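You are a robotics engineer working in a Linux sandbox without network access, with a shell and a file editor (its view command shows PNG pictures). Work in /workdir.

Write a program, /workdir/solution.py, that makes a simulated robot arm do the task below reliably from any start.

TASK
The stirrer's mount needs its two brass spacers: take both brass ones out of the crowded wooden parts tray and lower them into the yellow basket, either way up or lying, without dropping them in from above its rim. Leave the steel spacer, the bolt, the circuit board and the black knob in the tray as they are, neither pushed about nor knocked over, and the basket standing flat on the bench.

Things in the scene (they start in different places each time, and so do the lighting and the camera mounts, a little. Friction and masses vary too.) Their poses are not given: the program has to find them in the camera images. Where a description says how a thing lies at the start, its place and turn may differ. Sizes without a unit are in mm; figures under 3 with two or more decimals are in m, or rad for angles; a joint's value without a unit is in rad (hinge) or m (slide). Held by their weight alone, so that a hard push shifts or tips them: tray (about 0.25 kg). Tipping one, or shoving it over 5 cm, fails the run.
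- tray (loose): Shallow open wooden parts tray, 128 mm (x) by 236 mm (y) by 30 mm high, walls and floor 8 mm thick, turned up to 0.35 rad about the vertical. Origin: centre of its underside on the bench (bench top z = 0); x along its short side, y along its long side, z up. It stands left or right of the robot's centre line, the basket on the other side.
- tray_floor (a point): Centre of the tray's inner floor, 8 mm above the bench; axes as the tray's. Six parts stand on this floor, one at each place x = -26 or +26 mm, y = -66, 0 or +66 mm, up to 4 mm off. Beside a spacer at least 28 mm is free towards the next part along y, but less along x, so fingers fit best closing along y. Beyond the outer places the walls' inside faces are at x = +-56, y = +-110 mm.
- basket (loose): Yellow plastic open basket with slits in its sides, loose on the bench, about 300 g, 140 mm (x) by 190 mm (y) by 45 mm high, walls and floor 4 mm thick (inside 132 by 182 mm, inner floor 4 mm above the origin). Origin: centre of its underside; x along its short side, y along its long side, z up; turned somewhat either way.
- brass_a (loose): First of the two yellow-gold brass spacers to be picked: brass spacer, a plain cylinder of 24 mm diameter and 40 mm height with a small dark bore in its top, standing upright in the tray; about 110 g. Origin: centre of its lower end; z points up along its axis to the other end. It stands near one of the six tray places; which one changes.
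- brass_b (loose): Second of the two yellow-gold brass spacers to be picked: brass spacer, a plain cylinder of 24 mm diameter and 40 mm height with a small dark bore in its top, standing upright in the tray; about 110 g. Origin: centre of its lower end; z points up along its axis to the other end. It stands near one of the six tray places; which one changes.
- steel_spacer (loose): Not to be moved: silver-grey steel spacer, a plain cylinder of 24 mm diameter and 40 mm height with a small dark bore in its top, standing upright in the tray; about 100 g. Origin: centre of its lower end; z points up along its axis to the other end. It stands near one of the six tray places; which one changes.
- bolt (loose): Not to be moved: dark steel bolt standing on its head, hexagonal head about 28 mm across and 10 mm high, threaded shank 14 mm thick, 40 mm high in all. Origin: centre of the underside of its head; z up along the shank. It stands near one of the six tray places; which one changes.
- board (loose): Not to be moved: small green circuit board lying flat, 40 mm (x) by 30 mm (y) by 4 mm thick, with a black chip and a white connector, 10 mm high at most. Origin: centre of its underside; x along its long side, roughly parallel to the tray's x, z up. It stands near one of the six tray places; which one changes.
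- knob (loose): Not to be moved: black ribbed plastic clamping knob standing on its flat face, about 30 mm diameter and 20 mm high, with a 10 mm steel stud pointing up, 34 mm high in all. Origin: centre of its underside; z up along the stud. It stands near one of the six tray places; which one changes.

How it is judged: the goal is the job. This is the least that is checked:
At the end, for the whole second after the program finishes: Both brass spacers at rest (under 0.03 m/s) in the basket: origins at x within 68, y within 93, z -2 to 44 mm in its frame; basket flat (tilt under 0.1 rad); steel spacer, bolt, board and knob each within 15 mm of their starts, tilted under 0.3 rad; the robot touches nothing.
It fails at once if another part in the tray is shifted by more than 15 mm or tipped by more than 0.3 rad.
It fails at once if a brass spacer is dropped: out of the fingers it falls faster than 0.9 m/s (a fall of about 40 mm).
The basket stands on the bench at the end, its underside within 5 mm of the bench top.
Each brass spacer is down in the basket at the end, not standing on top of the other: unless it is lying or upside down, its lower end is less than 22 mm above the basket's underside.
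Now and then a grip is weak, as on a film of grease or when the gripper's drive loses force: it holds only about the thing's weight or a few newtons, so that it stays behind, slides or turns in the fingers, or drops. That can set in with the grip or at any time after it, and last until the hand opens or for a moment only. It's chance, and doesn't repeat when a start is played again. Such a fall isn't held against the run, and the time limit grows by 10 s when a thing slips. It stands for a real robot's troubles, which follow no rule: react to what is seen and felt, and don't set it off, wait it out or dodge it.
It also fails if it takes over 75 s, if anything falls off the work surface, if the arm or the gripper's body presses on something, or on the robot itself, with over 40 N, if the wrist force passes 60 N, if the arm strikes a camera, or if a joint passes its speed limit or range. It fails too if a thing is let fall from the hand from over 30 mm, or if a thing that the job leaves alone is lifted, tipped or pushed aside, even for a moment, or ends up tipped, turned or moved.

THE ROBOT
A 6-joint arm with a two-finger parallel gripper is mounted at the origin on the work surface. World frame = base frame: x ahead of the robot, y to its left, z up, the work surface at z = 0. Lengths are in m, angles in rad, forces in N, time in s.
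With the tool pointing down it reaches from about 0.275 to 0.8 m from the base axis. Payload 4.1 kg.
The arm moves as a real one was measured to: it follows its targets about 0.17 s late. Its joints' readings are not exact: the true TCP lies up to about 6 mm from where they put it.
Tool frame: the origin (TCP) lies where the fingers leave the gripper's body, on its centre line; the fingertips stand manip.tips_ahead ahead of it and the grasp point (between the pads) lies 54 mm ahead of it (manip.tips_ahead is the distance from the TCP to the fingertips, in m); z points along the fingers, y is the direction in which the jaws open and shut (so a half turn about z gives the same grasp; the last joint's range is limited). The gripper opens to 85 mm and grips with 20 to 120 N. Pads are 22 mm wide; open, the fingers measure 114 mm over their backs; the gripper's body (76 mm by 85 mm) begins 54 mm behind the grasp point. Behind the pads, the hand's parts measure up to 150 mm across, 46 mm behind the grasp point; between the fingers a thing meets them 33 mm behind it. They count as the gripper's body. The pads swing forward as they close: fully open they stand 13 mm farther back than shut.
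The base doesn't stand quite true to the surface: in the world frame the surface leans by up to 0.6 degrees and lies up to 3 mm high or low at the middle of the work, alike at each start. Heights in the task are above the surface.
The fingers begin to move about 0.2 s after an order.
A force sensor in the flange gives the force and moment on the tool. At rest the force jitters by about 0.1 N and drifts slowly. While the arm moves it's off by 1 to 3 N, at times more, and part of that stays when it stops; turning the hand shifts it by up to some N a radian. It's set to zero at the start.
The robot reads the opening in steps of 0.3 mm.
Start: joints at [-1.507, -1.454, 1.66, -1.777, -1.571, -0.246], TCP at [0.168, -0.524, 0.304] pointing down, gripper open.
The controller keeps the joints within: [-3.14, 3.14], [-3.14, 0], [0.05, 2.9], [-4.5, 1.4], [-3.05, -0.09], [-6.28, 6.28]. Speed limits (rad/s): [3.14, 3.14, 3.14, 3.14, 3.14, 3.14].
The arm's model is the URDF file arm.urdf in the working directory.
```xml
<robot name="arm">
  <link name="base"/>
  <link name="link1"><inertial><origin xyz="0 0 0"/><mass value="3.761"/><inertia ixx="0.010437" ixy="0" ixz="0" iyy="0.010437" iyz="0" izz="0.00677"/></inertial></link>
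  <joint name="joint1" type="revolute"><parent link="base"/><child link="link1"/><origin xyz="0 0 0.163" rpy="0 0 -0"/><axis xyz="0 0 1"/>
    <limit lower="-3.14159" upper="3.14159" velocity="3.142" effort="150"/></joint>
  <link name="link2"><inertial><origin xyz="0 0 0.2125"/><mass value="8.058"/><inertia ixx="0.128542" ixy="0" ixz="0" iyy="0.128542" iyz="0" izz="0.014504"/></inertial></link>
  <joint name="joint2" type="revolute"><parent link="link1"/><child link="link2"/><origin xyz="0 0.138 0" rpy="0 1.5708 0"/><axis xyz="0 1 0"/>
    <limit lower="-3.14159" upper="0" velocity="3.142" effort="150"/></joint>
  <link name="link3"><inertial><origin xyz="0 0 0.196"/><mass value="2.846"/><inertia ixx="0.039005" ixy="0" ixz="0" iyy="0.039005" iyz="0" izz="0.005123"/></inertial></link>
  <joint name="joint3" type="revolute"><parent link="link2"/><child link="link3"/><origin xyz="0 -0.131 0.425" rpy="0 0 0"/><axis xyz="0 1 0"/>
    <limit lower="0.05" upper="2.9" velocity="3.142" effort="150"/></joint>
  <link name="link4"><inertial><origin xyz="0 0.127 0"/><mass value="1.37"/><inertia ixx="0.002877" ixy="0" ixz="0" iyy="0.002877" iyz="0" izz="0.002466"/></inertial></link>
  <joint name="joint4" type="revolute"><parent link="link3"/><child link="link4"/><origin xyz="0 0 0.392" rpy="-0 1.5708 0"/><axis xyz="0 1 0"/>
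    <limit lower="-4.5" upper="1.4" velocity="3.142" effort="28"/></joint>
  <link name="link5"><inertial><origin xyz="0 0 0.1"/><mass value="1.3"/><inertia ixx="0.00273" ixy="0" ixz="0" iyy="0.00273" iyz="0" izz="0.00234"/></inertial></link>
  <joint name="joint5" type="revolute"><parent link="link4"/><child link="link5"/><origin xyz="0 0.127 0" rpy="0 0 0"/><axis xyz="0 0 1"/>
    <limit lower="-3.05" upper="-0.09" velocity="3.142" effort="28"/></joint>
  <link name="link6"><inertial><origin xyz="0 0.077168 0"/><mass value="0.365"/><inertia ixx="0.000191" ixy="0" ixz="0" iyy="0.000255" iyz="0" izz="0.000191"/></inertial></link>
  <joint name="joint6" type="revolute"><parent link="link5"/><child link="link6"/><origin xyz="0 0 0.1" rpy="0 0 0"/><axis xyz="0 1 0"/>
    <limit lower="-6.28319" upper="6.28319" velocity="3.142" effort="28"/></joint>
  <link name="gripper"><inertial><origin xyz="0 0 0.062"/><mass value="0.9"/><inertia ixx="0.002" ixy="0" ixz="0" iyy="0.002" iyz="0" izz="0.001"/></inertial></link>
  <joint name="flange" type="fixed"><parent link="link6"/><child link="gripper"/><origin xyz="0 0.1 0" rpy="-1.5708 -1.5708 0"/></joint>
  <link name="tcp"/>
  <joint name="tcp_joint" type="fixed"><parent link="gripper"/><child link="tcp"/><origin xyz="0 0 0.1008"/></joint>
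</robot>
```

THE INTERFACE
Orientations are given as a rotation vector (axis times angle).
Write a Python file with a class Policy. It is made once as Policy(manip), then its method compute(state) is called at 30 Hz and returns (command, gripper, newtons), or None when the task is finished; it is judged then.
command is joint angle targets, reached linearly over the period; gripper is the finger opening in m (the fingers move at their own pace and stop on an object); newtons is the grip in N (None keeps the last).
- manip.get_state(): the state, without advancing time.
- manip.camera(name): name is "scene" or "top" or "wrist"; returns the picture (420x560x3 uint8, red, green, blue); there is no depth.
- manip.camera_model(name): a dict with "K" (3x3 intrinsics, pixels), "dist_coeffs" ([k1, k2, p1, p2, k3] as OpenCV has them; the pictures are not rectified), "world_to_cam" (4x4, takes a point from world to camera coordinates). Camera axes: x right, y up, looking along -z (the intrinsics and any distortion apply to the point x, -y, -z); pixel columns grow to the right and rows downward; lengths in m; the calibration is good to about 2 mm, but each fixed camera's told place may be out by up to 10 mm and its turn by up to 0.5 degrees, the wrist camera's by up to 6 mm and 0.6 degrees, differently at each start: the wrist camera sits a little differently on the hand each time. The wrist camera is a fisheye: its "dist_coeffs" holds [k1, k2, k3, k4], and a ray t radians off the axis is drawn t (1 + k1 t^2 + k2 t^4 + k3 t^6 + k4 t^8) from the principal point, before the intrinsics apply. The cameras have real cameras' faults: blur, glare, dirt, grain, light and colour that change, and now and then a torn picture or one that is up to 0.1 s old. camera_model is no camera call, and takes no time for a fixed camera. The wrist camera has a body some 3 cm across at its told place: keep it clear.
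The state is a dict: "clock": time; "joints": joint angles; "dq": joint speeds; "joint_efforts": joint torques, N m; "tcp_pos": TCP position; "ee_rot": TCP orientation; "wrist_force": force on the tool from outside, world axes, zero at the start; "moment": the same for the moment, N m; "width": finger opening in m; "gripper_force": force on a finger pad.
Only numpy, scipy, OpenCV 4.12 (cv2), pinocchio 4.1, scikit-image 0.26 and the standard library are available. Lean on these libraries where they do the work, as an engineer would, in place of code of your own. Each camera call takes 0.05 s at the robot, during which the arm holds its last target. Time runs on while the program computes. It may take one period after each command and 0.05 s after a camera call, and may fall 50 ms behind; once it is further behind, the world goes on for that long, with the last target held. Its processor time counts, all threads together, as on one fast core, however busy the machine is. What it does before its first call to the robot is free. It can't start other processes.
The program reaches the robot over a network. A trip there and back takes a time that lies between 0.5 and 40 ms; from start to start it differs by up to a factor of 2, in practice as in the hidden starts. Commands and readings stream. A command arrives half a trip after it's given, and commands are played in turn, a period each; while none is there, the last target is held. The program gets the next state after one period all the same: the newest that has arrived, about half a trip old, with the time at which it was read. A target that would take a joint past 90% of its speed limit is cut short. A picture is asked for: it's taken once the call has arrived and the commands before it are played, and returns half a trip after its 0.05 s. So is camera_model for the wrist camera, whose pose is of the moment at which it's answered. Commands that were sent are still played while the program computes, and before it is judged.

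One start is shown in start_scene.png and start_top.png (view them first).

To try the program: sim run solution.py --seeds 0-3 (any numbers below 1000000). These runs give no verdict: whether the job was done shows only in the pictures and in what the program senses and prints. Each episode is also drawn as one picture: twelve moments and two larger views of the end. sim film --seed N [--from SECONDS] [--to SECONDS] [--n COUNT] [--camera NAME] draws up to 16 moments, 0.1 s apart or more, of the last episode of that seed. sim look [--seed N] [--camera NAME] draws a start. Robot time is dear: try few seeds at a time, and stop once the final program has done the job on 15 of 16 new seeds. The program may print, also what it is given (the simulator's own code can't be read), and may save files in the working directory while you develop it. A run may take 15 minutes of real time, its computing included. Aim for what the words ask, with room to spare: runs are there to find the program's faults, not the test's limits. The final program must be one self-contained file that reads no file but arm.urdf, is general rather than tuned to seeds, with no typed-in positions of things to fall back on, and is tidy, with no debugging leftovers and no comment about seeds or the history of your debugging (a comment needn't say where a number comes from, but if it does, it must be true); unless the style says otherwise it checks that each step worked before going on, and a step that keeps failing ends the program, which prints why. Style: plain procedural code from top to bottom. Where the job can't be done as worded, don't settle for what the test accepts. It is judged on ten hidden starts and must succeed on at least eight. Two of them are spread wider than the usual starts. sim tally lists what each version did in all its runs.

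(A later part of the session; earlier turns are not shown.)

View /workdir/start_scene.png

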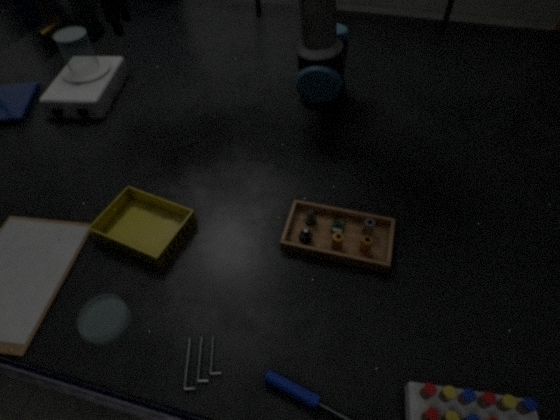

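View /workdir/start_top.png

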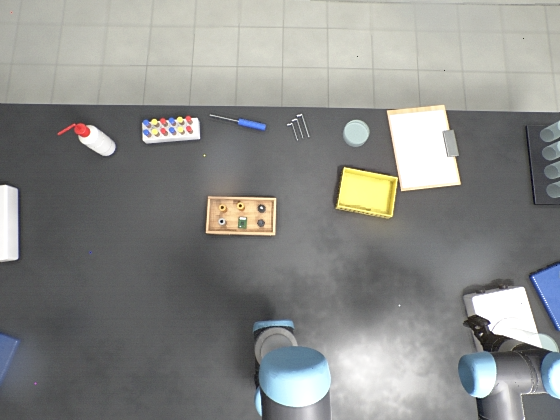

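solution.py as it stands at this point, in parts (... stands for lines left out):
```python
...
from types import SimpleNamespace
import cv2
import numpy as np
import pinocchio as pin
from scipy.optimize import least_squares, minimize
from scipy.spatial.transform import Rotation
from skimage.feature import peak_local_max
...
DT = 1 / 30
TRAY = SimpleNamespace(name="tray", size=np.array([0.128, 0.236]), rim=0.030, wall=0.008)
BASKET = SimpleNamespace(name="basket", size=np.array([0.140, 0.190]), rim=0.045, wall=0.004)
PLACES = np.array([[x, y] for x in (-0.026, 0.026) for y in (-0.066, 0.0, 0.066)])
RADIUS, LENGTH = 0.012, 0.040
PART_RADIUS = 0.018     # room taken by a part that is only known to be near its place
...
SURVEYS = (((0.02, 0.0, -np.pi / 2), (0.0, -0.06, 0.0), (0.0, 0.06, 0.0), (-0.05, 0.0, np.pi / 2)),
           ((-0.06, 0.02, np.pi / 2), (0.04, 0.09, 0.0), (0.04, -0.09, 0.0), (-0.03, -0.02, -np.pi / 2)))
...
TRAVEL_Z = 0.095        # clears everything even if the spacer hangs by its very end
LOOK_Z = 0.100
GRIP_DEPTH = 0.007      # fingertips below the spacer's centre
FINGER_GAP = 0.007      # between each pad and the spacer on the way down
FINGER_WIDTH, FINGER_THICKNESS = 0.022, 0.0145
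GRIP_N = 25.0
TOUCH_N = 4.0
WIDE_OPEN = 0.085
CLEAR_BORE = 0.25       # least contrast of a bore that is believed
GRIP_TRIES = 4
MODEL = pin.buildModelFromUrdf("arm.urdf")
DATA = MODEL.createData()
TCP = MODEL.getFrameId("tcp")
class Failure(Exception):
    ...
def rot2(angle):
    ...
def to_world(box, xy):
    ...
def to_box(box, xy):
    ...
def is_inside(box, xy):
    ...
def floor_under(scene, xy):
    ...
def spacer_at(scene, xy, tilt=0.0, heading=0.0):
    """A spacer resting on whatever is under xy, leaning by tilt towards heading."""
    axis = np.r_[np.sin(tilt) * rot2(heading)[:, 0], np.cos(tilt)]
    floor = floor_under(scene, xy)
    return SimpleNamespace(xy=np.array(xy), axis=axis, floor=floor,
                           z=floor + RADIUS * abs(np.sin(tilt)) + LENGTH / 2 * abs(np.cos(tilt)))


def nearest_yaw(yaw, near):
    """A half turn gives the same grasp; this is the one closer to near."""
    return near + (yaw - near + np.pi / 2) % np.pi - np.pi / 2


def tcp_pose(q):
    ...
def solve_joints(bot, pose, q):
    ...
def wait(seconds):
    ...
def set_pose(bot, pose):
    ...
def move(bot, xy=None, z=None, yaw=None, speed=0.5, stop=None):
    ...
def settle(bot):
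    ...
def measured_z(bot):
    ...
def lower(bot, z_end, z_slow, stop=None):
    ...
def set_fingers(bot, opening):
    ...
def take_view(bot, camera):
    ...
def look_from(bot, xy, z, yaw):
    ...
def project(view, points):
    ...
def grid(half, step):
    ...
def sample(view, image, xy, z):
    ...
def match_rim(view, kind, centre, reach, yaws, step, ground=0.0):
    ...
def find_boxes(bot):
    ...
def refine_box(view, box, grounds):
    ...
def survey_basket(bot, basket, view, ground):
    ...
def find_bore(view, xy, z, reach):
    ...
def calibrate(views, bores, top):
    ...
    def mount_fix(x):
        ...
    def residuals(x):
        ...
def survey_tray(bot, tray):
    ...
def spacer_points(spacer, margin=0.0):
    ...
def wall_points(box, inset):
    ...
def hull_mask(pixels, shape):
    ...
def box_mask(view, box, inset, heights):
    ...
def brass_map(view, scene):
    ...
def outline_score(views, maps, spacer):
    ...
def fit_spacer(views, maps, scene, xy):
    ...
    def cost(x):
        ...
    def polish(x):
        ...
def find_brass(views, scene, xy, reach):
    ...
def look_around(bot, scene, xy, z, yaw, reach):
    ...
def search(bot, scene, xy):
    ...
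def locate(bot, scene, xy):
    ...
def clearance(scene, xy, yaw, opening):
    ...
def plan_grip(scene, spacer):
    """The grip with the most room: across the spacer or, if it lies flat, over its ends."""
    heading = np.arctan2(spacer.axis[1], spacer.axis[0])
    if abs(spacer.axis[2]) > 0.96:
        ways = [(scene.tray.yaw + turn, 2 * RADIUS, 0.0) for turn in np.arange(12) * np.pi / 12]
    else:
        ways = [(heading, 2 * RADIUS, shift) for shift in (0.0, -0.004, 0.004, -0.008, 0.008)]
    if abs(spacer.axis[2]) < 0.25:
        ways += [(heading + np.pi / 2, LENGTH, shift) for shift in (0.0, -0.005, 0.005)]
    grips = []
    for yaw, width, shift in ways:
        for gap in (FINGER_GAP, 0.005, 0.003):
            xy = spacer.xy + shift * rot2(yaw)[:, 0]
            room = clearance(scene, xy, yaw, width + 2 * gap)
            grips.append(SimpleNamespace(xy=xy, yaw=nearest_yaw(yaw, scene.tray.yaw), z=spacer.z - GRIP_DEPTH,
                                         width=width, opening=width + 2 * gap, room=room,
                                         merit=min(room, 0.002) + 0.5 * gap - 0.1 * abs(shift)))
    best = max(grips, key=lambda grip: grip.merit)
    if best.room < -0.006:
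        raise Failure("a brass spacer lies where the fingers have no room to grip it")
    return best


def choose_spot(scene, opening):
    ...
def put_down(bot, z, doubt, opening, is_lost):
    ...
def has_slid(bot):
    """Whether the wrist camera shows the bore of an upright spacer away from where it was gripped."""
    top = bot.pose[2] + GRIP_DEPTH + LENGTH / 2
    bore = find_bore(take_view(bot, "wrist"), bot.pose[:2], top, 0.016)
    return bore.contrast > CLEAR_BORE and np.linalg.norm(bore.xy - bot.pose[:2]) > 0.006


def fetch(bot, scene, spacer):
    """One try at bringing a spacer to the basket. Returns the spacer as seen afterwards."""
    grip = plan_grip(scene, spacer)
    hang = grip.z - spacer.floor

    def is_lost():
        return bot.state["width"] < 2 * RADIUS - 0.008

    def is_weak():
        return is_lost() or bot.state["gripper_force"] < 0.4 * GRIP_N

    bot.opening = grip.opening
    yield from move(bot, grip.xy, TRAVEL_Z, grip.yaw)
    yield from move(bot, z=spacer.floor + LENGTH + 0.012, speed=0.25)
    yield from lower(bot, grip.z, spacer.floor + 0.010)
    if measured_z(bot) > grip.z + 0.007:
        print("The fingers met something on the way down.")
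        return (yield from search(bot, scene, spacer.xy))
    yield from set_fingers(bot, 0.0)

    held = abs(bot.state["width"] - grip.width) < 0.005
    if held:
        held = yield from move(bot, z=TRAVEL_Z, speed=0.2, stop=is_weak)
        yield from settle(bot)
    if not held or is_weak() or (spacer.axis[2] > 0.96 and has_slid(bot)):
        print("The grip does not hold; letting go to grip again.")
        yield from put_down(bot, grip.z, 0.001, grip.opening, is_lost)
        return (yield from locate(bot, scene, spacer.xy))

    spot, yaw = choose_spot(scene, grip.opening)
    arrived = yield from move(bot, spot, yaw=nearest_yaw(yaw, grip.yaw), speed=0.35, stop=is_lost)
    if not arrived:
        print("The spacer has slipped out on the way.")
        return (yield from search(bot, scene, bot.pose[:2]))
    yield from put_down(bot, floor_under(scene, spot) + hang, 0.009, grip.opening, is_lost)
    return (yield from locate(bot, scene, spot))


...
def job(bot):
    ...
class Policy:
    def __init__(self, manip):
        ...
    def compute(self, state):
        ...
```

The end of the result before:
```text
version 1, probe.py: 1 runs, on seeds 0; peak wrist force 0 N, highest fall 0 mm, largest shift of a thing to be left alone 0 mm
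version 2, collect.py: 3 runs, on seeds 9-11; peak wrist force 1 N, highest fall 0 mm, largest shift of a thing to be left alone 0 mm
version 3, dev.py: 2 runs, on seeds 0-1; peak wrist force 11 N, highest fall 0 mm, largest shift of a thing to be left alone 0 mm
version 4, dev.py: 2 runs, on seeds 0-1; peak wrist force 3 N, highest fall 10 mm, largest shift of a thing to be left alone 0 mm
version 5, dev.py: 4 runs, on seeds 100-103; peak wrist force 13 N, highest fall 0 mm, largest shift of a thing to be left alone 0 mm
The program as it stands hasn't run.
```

```bash
cd /workdir; cat > inj.py <<'E'
_P2=Policy
class Policy(_P2):
    n=0; t0=None; was=False; fired=False
    def compute(self,st):
        r=_P2.compute(self,st)
        if r is None: return r
        h=st['gripper_force']>15 and st['width']>.015
        if h and not self.was: self.n+=1; self.tg=st['clock']
        self.was=h
        if not self.fired and h and self.n==WHICH and COND(self,st,LOG['extra']['scene']):
            self.fired=True; self.t0=st['clock']; print('INJECT',st['clock'],st['tcp_pos'])
        if self.t0 and st['clock']<self.t0+.2: return r[0],.032,r[2]
        return r
E
(cat solution.py log.py; echo "WHICH=1; COND=lambda s,st,sc: abs(to_box(sc.tray,st['tcp_pos'][:2])[1])>.12"; cat inj.py) > dev.py; sim run dev.py --seeds 100
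```

```text
seed 100: ran (56.62 s, 1.44 s of it while the program computed)
  peaks (forces smoothed over 0.04 s; joint_speed as a share of its limit): {'wrist_N': 14.42, 'joint_speed': 0.69}
  printed:
     cal misfit 0.13 contrast [0.76 0.63 0.7 ] yellow [0.33 0.33 0.01]
     10.7 tray 0.86 [0.545 0.182] -0.0017 [[0.5732, 0.1786], [0.5808, 0.2439]]
     10.7 basket 0.88 [ 0.632 -0.206] -0.0047
     12.9 locate [0.5731 0.1795] off [-0.0001  0.0008] in basket frame [-0.051  0.386]
     grip room 0.0171 open 0.038 relyaw -0.00
     15.3 lower touch=False z=0.0198 end=0.0193
    INJECT 18.1917 [0.59334202 0.04122419 0.16752116]
    The spacer has slipped out on the way.
     22.1 look 0.66 (array([ 0.6433, -0.0833]), array([ 0.04, -0.72,  0.7 ]))
     25.8 look 0.76 (array([ 0.6447, -0.0829]), array([-0.2 ,  0.98, -0.  ]))
     grip room 0.0109 open 0.038 relyaw -1.17
     29.8 lower touch=False z=0.0037 end=0.0033
     36.0 lower touch=True z=0.0142 end=-0.0047
     41.1 look 0.83 (array([ 0.6306, -0.2418]), array([1.  , 0.04, 0.  ]))
     41.1 locate [ 0.6306 -0.2418] off [-0.0019 -0.0009] in basket frame [-0.002 -0.036]
     44.3 locate [0.5803 0.2448] off [-0.0005  0.0008] in basket frame [-0.042  0.452]
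     grip room 0.0084 open 0.038 relyaw -0.00
     46.7 lower touch=False z=0.0198 end=0.0193
     53.6 lower touch=True z=0.0131 end=0.0033
     55.2 locate [ 0.6307 -0.1716] off [-0.0004 -0.0006] in basket frame [-0.     0.034]
    Both brass spacers are in the basket.
    d/r_72261.pkl
seed 100 drawn, picture: /workdir/pics/film_13_100.png
1 run
```

```bash
cd /workdir; sim film --seed 100 --from 29.6 --to 37.1 --n 16 --camera wrist; python -c "
import pickle,numpy as np
np.set_printoptions(precision=4,suppress=True,linewidth=150)
S=np.array(pickle.load(open('d/r_72261.pkl','rb'))['st']); S[:,3]-=.0726
print(S[(S[:,0]>29.6)&(S[:,0]<36.2)][::4][:,[0,3,6,7,8]])"
```

```text
picture: /workdir/pics/part_0_100.png
[[29.6167  0.0056  0.2246  0.0381  0.    ]
 [29.75    0.0041  0.1949  0.0381  0.    ]
 [29.8833  0.0035  0.3     0.0381  0.    ]
 [30.0167  0.0034  0.368   0.0381  0.    ]
 [30.15    0.0035  0.9257  0.0226 27.2035]
 [30.2833  0.0035  1.5221  0.0226 27.3257]
 [30.4167  0.0035 -0.27    0.0226 27.1653]
 [30.55    0.006  -2.1932  0.0226 27.0946]
 [30.6833  0.0171 -2.1082  0.0226 27.0927]
 [30.8167  0.0374 -1.2969  0.0226 27.0935]
 [30.95    0.0613 -0.9905  0.0226 27.0949]
 [31.0833  0.081  -0.5645  0.0226 27.096 ]
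 [31.2167  0.0912 -0.4861  0.0226 27.0956]
 [31.35    0.0941 -1.0174  0.0226 27.0947]
 [31.4833  0.0947 -1.0482  0.0226 27.0948]
 [31.6167  0.0948 -1.1075  0.0226 27.0945]
 [31.75    0.0949 -1.1227  0.0226 27.0946]
 [31.8833  0.0949 -1.3721  0.0233  9.182 ]
 [32.0167  0.0949 -0.8085  0.0206 25.024 ]
 [32.15    0.0949 -0.9191  0.0206 25.025 ]
 [32.2833  0.0949  0.1337  0.0206 25.027 ]
 [32.4167  0.0949 -0.2688  0.0206 25.0295]
 [32.55    0.0949 -0.3805  0.0206 25.03  ]
 [32.6833  0.0949 -0.6664  0.0206 25.0315]
 [32.8167  0.0948 -0.7929  0.0206 25.0317]
 [32.95    0.0948 -0.8005  0.0206 25.0318]
 [33.0833  0.0921  0.5294  0.0206 25.0568]
 [33.2167  0.0748 -0.1599  0.0206 25.0444]
 [33.35    0.0519 -1.4974  0.0206 25.0058]
 [33.4833  0.0421 -1.0924  0.0206 25.021 ]
 [33.6167  0.0398 -0.5688  0.0206 25.0296]
 [33.75    0.0393 -0.7096  0.0206 25.0315]
 [33.8833  0.0392 -0.374   0.0206 25.0352]
 [34.0167  0.0372 -0.8084  0.0206 25.0353]
 [34.15    0.0332 -0.3334  0.0206 25.0326]
 [34.2833  0.0287 -0.5395  0.0206 25.0318]
 [34.4167  0.0241 -0.607   0.0206 25.0319]
 [34.55    0.0194 -0.5682  0.0206 25.0321]
 [34.6833  0.0149 -0.7594  0.0206 25.0283]
 [34.8167  0.0134 15.417   0.0209 28.9563]
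 [34.95    0.0149 -0.7521  0.0206 25.0287]
 [35.0833  0.016  -1.0466  0.0206 25.0286]
 [35.2167  0.0163 -0.9317  0.0206 25.0281]
 [35.35    0.016  -0.8633  0.0206 25.0296]
 [35.4833  0.0147 -0.9797  0.0206 25.0281]
 [35.6167  0.0136  8.1966  0.0206 27.1317]
 [35.75    0.0139  1.7449  0.0206 25.6983]
 [35.8833  0.0142  0.1144  0.0206 25.3274]
 [36.0167  0.0143  0.047   0.0206 25.2671]
 [36.15    0.0143 -0.1884  0.0206 25.2537]]
```

View /workdir/pics/part_0_100.png

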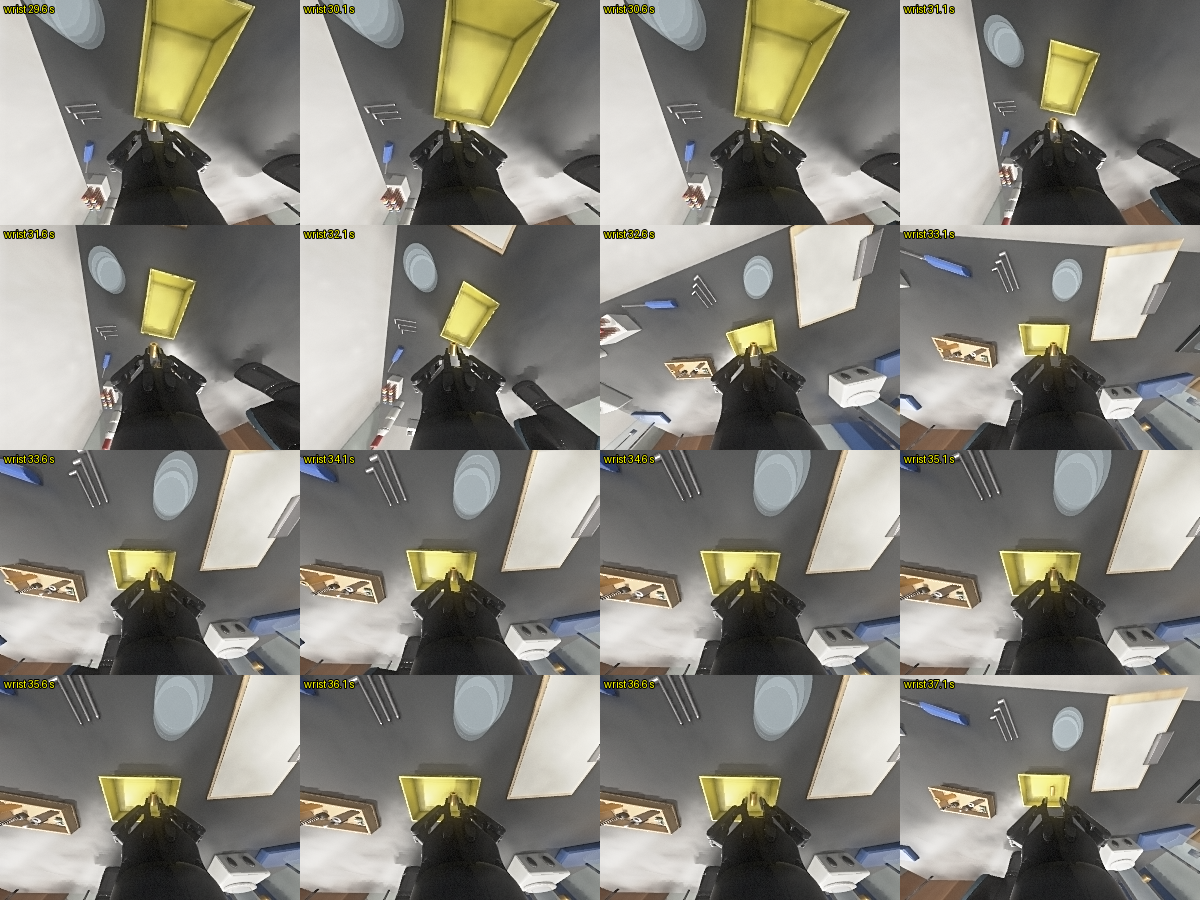

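```bash
cd /workdir; python - <<'E'
s=open('base.py').read()
def rep(a,b):
    global s
    assert s.count(a)==1,a
    s=s.replace(a,b)
rep('''    hang = grip.z - spacer.floor

    def is_lost''','''
    def is_lost''')
a=s.index('    bot.opening = grip.opening\n'); b=s.index('    yield from set_fingers(bot, 0.0)')
s=s[:a]+'''    if not (yield from reach_down(bot, spacer, grip)):
        print("The fingers met something on the way down.")
        return (yield from search(bot, scene, spacer.xy))
    grip_z = bot.pose[2]
'''+s[b:]
rep('''def fetch(bot''','''def reach_down(bot, spacer, grip):
    """Bring the open fingers around a spacer; False if something is in their way. For a
    lying one they feel for the floor, so as to get well below its middle."""
    bot.opening = grip.opening
    yield from move(bot, grip.xy, TRAVEL_Z, grip.yaw)
    yield from move(bot, z=spacer.floor + LENGTH + 0.012, speed=0.25)
    z = spacer.z - GRIP_DEPTH
    touched = yield from lower(bot, spacer.floor - 0.005 if is_lying(spacer) else z, spacer.floor + 0.010)
    if measured_z(bot) > z + 0.007:
        return False
    if touched:
        yield from move(bot, z=bot.pose[2] + 0.003)
    return True


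def fetch(bot''')
rep("put_down(bot, grip.z, 0.001","put_down(bot, grip_z, 0.001")
rep("floor_under(scene, spot) + hang,","floor_under(scene, spot) + grip_z - spacer.floor,")
rep('''yaw=nearest_yaw(yaw, scene.tray.yaw), z=spacer.z - GRIP_DEPTH,
                                         width=width, opening=width + 2 * gap, room=room,
''','''yaw=nearest_yaw(yaw, scene.tray.yaw), width=width,
                                         opening=width + 2 * gap, room=room,
''')
rep("if abs(spacer.axis[2]) > 0.96:","if is_upright(spacer):")
rep("if abs(spacer.axis[2]) < 0.25:","if is_lying(spacer):")
rep("(spacer.axis[2] > 0.96 and","(is_upright(spacer) and")
rep('''def nearest_yaw''','''def is_upright(spacer):
    return abs(spacer.axis[2]) > 0.96


def is_lying(spacer):
    return abs(spacer.axis[2]) < 0.25


def nearest_yaw''')
open('base.py','w').write(s)
E
cat base.py tail.py > solution.py
(cat solution.py log.py; echo "WHICH=1; COND=lambda s,st,sc: st['tcp_pos'][2]>.125"; cat inj.py) > dev.py; sim run dev.py --seeds 104
(cat solution.py log.py; echo "WHICH=2; COND=lambda s,st,sc: abs(to_box(sc.tray,st['tcp_pos'][:2])[1])>.075"; cat inj.py) > dev.py; sim run dev.py --seeds 105-106
(cat solution.py log.py; echo "WHICH=1; COND=lambda s,st,sc: abs(to_box(sc.basket,st['tcp_pos'][:2])[1])<.125"; cat inj.py) > dev.py; sim run dev.py --seeds 107; sim tally | tail -4
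```

```text
seed 104: ran (42.74 s, 0.3 s of it while the program computed)
  peaks (forces smoothed over 0.04 s; joint_speed as a share of its limit): {'wrist_N': 9.14, 'joint_speed': 0.68}
  printed:
     cal misfit 0.11 contrast [0.76 0.58 0.69] yellow [ 0.34  0.34 -0.01]
     10.6 tray 0.83 [0.524 0.164] -0.0015 [[0.5742, 0.2188], [0.5011, 0.1689]]
     10.6 basket 0.87 [ 0.629 -0.181] -0.0045
     12.9 locate [0.5012 0.1694] off [0.0001 0.0005] in basket frame [-0.175  0.329]
     grip room 0.0123 open 0.038 relyaw -0.00
     15.3 lower touch=False z=0.0200 end=0.0195
    INJECT 16.3167 [0.50143881 0.16943506 0.13028057]
    The grip does not hold; letting go to grip again.
     17.0 lower touch=False z=0.0950 end=0.0185
     17.7 locate [0.5013 0.1668] off [ 0.     -0.0027] in basket frame [-0.175  0.326]
     grip room 0.0098 open 0.038 relyaw -0.00
     20.2 lower touch=False z=0.0200 end=0.0195
     27.0 lower touch=True z=0.0133 end=0.0035
     28.5 locate [ 0.6236 -0.2154] off [-0.0005 -0.0002] in basket frame [-0.    -0.035]
     30.8 locate [0.5737 0.2197] off [-0.0004  0.0009] in basket frame [-0.111  0.389]
     grip room 0.0071 open 0.038 relyaw -0.00
     33.2 lower touch=False z=0.0200 end=0.0195
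     39.7 lower touch=True z=0.0137 end=0.0035
     41.3 locate [ 0.6333 -0.1461] off [-0.0006 -0.0002] in basket frame [-0.001  0.035]
    Both brass spacers are in the basket.
    d/r_56801.pkl
seed 104 drawn, picture: /workdir/pics/film_14_104.png
1 run
seed 105: ran (56.94 s, 2.02 s of it while the program computed)
  peaks (forces smoothed over 0.04 s; joint_speed as a share of its limit): {'wrist_N': 18.29, 'joint_speed': 0.7}
  printed:
     cal misfit 0.09 contrast [0.64 0.73 0.66] yellow [0.24 0.23 0.  ]
     10.2 tray 0.81 [0.576 0.126] -0.0016 [[0.6106, 0.1869], [0.5963, 0.0594]]
     10.2 basket 0.89 [ 0.454 -0.256] -0.0076
     12.4 locate [0.5967 0.0597] off [0.0004 0.0003] in basket frame [0.137 0.318]
     grip room 0.0124 open 0.038 relyaw 0.00
     14.8 lower touch=False z=0.0199 end=0.0194
     21.3 lower touch=True z=0.0132 end=0.0004
     22.8 locate [ 0.451  -0.2915] off [-0.0019 -0.0007] in basket frame [-0.002 -0.036]
     25.3 locate [0.6105 0.1872] off [-0.0001  0.0004] in basket frame [0.148 0.446]
     grip room 0.0121 open 0.038 relyaw 0.00
     27.6 lower touch=False z=0.0199 end=0.0194
    INJECT 30.525 [0.55904361 0.0504309  0.16766643]
    The spacer has slipped out on the way.
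     34.5 look 0.80 (array([ 0.5122, -0.1037]), array([0.16, 0.99, 0.01]))
     38.5 look 0.82 (array([ 0.5126, -0.1036]), array([ 0.16,  0.99, -0.  ]))
     grip room 0.0447 open 0.038 relyaw 1.51
     44.2 lower touch=True z=-0.0052 end=-0.0066
     49.6 lower touch=True z=0.0011 end=-0.0132
     55.0 look 0.78 (array([ 0.4536, -0.2212]), array([ 1.  , -0.02,  0.04]))
     55.0 locate [ 0.4536 -0.2212] off [-0.0007 -0.0005] in basket frame [-0.001  0.034]
    Both brass spacers are in the basket.
    d/r_97723.pkl
seed 106: ran (54.46 s, 1.71 s of it while the program computed)
  peaks (forces smoothed over 0.04 s; joint_speed as a share of its limit): {'wrist_N': 20.04, 'joint_speed': 0.7}
  printed:
     cal misfit 0.08 contrast [0.7  0.63 0.68] yellow [ 0.36  0.33 -0.  ]
     11.8 tray 0.83 [ 0.604 -0.161] -0.002 [[0.5819, -0.229], [0.6187, -0.094]]
     11.8 basket 0.84 [0.516 0.236] -0.002
     14.1 locate [ 0.6185 -0.094 ] off [-0.0002  0.0001] in basket frame [ 0.184 -0.292]
     grip room 0.0116 open 0.038 relyaw -0.00
     16.5 lower touch=False z=0.0194 end=0.0190
     22.7 lower touch=True z=0.0167 end=0.0060
     24.3 locate [0.5061 0.2012] off [-0.0008 -0.0007] in basket frame [-0.001 -0.036]
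     26.5 locate [ 0.5821 -0.229 ] off [ 0.0002 -0.    ] in basket frame [ 0.183 -0.432]
     grip room 0.0117 open 0.038 relyaw -0.00
     28.9 lower touch=False z=0.0194 end=0.0190
    INJECT 31.875 [ 0.56622328 -0.08444083  0.1675662 ]
    The spacer has slipped out on the way.
     35.9 look 0.80 (array([0.5451, 0.0885]), array([ 0.14, -0.99,  0.05]))
     grip room 0.0242 open 0.038 relyaw -1.55
     41.4 lower touch=True z=-0.0040 end=-0.0070
     47.1 lower touch=True z=0.0041 end=-0.0059
     52.4 look 0.76 (array([0.5237, 0.2679]), array([-0.97,  0.25, -0.05]))
     52.4 locate [0.5237 0.2679] off [-0.0012 -0.0016] in basket frame [-0.001  0.033]
    Both brass spacers are in the basket.
    d/r_21816.pkl
seed 105 drawn, picture: /workdir/pics/film_16_105.png
seed 106 drawn, picture: /workdir/pics/film_16_106.png
2 run
seed 107: ran (35.13 s, 0.9 s of it while the program computed)
  peaks (forces smoothed over 0.04 s; joint_speed as a share of its limit): {'wrist_N': 11.45, 'joint_speed': 0.69}
  printed:
     cal misfit 0.08 contrast [0.72 0.7  0.74] yellow [ 0.24  0.24 -0.11]
     10.2 tray 0.83 [0.602 0.098] -0.0039 [[0.6284, 0.0312], [0.5756, 0.0313]]
     10.2 basket 0.89 [ 0.537 -0.222] -0.0099
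     12.4 locate [0.5758 0.0316] off [0.0002 0.0003] in basket frame [0.093 0.239]
     grip room 0.0092 open 0.038 relyaw -0.00
     14.8 lower touch=False z=0.0176 end=0.0171
    INJECT 17.475 [ 0.56304734 -0.09572887  0.16751936]
    The spacer has slipped out on the way.
     21.4 look 0.70 (array([ 0.5534, -0.2664]), array([0.03, 1.  , 0.01]))
     24.1 locate [0.6288 0.0317] off [0.0005 0.0006] in basket frame [0.145 0.228]
     grip room 0.0114 open 0.038 relyaw -0.00
     26.5 lower touch=False z=0.0176 end=0.0171
     32.1 lower touch=True z=0.0119 end=-0.0019
     33.7 locate [ 0.5278 -0.1894] off [-0.002  -0.0013] in basket frame [-0.002  0.034]
    Both brass spacers are in the basket.
    d/r_82465.pkl
seed 107 drawn, picture: /workdir/pics/film_17_107.png
1 run
version 7, dev.py: 1 runs, on seeds 104; peak wrist force 9 N, highest fall 49 mm, largest shift of a thing to be left alone 0 mm
version 8, dev.py: 2 runs, on seeds 105-106; peak wrist force 20 N, highest fall 49 mm, largest shift of a thing to be left alone 0 mm
version 9, dev.py: 1 runs, on seeds 107; peak wrist force 11 N, highest fall 49 mm, largest shift of a thing to be left alone 0 mm
The program as it stands hasn't run.
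```

```bash
cd /workdir; python - <<'E'
s=open('base.py').read()
a='''        return (yield from search(bot, scene, bot.pose[:2]))
'''
assert a in s
s=s.replace(a,'''        ahead = spot - bot.pose[:2]     # it keeps some of the hand's speed
        return (yield from search(bot, scene, bot.pose[:2] + ahead * 0.06 / max(0.06, np.linalg.norm(ahead))))
''')
open('base.py','w').write(s)
E
cat base.py tail.py > solution.py
(cat solution.py log.py; echo "WHICH=1; COND=lambda s,st,sc: abs(to_box(sc.basket,st['tcp_pos'][:2])[1])<.225"; cat inj.py) > dev.py; sim run dev.py --seeds 108-109
(cat solution.py log.py; echo "WHICH=2; COND=lambda s,st,sc: st['tcp_pos'][2]>.165 and st['clock']>s.tg+1.75"; cat inj.py) > dev.py; sim run dev.py --seeds 110-111;  sim tally | tail -3
```

```text
seed 108: ran (51.51 s, 0.91 s of it while the program computed)
  peaks (forces smoothed over 0.04 s; joint_speed as a share of its limit): {'wrist_N': 12.11, 'joint_speed': 0.69}
  printed:
     cal misfit 0.11 contrast [0.74 0.72 0.7 ] yellow [ 0.35  0.34 -0.02]
     10.5 tray 0.87 [0.528 0.214] -0.0037 [[0.5426, 0.1406], [0.5551, 0.2098]]
     10.5 basket 0.89 [ 0.532 -0.222] -0.0067
     12.7 locate [0.5428 0.1413] off [0.0002 0.0007] in basket frame [0.118 0.344]
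     grip room 0.0071 open 0.038 relyaw 0.00
     15.1 lower touch=False z=0.0177 end=0.0173
    INJECT 17.875 [0.54347707 0.01008089 0.16750618]
    The spacer has slipped out on the way.
     21.9 look 0.64 (array([ 0.5451, -0.0992]), array([-0.04, -0.5 ,  0.86]))
     25.6 look 0.50 (array([ 0.5439, -0.1035]), array([0.01, 0.  , 1.  ]))
     grip room 0.0020 open 0.038 relyaw -1.05
     29.3 lower touch=False z=0.0098 end=0.0093
     35.4 lower touch=True z=0.0125 end=0.0013
     36.9 locate [ 0.5426 -0.2563] off [ 0.0001 -0.0005] in basket frame [-0.    -0.036]
     39.3 locate [0.5551 0.2104] off [-0.0001  0.0006] in basket frame [0.15  0.407]
     grip room 0.0137 open 0.038 relyaw 0.00
     41.7 lower touch=False z=0.0177 end=0.0173
     48.5 lower touch=True z=0.0111 end=0.0013
     50.0 locate [ 0.5213 -0.1897] off [-0.0006 -0.0008] in basket frame [-0.001  0.034]
    Both brass spacers are in the basket.
    d/r_89216.pkl
seed 109: ran (39.77 s, 0.2 s of it while the program computed)
  peaks (forces smoothed over 0.04 s; joint_speed as a share of its limit): {'wrist_N': 13.41, 'joint_speed': 0.7}
  printed:
     cal misfit 0.08 contrast [0.71 0.69 0.72] yellow [ 0.27  0.26 -0.15]
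     11.5 tray 0.82 [ 0.631 -0.27 ] -0.0034 [[0.6762, -0.215], [0.6529, -0.2772]]
     11.5 basket 0.88 [0.578 0.16 ] -0.0004
     13.8 locate [ 0.6764 -0.2145] off [0.0003 0.0005] in basket frame [ 0.143 -0.36 ]
     grip room 0.0104 open 0.038 relyaw -0.00
     16.3 lower touch=False z=0.0181 end=0.0176
     23.4 lower touch=True z=0.0101 end=0.0076
     25.0 locate [0.5735 0.1251] off [ 0.0001 -0.0004] in basket frame [ 0.    -0.035]
     27.1 locate [ 0.6534 -0.2768] off [0.0005 0.0004] in basket frame [ 0.128 -0.425]
     grip room 0.0143 open 0.038 relyaw -0.00
     29.6 lower touch=False z=0.0181 end=0.0176
     36.8 lower touch=True z=0.0170 end=0.0076
     38.3 locate [0.5818 0.1947] off [-0.     -0.0003] in basket frame [0.    0.035]
    Both brass spacers are in the basket.
    d/r_44828.pkl
seed 108 drawn, picture: /workdir/pics/film_19_108.png
seed 109 drawn, picture: /workdir/pics/film_19_109.png
2 run
seed 110: ran (51.73 s, 0.94 s of it while the program computed)
  peaks (forces smoothed over 0.04 s; joint_speed as a share of its limit): {'wrist_N': 8.43, 'joint_speed': 0.69}
  printed:
     cal misfit 0.13 contrast [0.66 0.55 0.6 ] yellow [0.31 0.27 0.  ]
     11.9 tray 0.83 [ 0.575 -0.054] -0.0006 [[0.6, -0.0443], [0.5706, -0.1239]]
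     11.9 basket 0.87 [0.633 0.286] -0.0006
     14.3 locate [ 0.6001 -0.0439] off [0.0002 0.0004] in basket frame [-0.098 -0.317]
     grip room 0.0129 open 0.038 relyaw 0.00
     16.7 lower touch=False z=0.0208 end=0.0204
     22.7 lower touch=True z=0.0184 end=0.0074
     24.2 locate [0.6394 0.2514] off [-0.0006 -0.0006] in basket frame [-0.001 -0.036]
     26.3 locate [ 0.571  -0.1237] off [0.0004 0.0003] in basket frame [-0.142 -0.39 ]
     grip room 0.0115 open 0.038 relyaw 0.00
     28.7 lower touch=False z=0.0208 end=0.0204
    INJECT 30.7833 [ 0.57123645 -0.12143191  0.16749685]
    The spacer has slipped out on the way.
     34.7 look 0.41 (array([ 0.5753, -0.0959]), array([-0.  ,  0.37,  0.93]))
     38.8 look 0.55 (array([ 0.5745, -0.1013]), array([ 0.03, -0.02,  1.  ]))
     grip room 0.0025 open 0.038 relyaw -1.31
     42.1 lower touch=False z=0.0212 end=0.0208
     48.8 lower touch=True z=0.0196 end=0.0078
     50.3 locate [0.625  0.3197] off [-0.001  -0.0009] in basket frame [-0.001  0.034]
    Both brass spacers are in the basket.
    d/r_13668.pkl
seed 111: ran (71.91 s, 1.54 s of it while the program computed)
  peaks (forces smoothed over 0.04 s; joint_speed as a share of its limit): {'wrist_N': 18.72, 'joint_speed': 0.7}
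  printed:
     cal misfit 0.10 contrast [0.74 0.74 0.71] yellow [ 0.34  0.33 -0.03]
     11.0 tray 0.86 [0.442 0.226] -0.0013 [[0.4494, 0.2997], [0.4154, 0.2193]]
     11.0 basket 0.89 [ 0.584 -0.273] -0.0073
     13.3 locate [0.4154 0.2197] off [0.     0.0004] in basket frame [-0.139  0.502]
     grip room 0.0143 open 0.038 relyaw 0.00
     15.7 lower touch=False z=0.0201 end=0.0197
     23.2 lower touch=True z=0.0125 end=0.0007
     24.7 locate [ 0.5855 -0.3082] off [-0.0011 -0.0006] in basket frame [-0.001 -0.036]
     27.6 locate [0.4491 0.3002] off [-0.0003  0.0005] in basket frame [-0.101  0.58 ]
     grip room 0.0061 open 0.038 relyaw 0.00
     30.0 lower touch=False z=0.0201 end=0.0197
    INJECT 32.125 [0.44928356 0.29922911 0.16752583]
    The spacer has slipped out on the way.
     36.2 look 0.68 (array([0.4518, 0.2547]), array([-0.23,  0.97,  0.01]))
     39.6 look 0.75 (array([0.4516, 0.2544]), array([-0.26,  0.97, -0.  ]))
     grip room 0.0018 open 0.038 relyaw -1.55
     44.6 lower touch=True z=0.0048 end=0.0017
    The grip does not hold; letting go to grip again.
     45.9 lower touch=False z=0.0072 end=0.0068
     52.5 look 0.75 (array([0.4524, 0.2544]), array([ 0.31, -0.95, -0.  ]))
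     52.5 locate [0.4524 0.2544] off [ 0.0008 -0.    ] in basket frame [-0.1    0.534]
     grip room 0.0021 open 0.038 relyaw -1.50
     57.4 lower touch=True z=0.0048 end=0.0017
     64.7 lower touch=True z=0.0010 end=-0.0112
     69.9 look 0.76 (array([ 0.5852, -0.2377]), array([1.  , 0.01, 0.05]))
     69.9 locate [ 0.5852 -0.2377] off [0.0029 0.    ] in basket frame [0.003 0.035]
    Both brass spacers are in the basket.
    d/r_76699.pkl
seed 110 drawn, picture: /workdir/pics/film_21_110.png
seed 111 drawn, picture: /workdir/pics/film_21_111.png
2 run
version 10, dev.py: 2 runs, on seeds 108-109; peak wrist force 13 N, highest fall 49 mm, largest shift of a thing to be left alone 0 mm
version 11, dev.py: 2 runs, on seeds 110-111; peak wrist force 19 N, highest fall 49 mm, largest shift of a thing to be left alone 6 mm
The program as it stands hasn't run.
```

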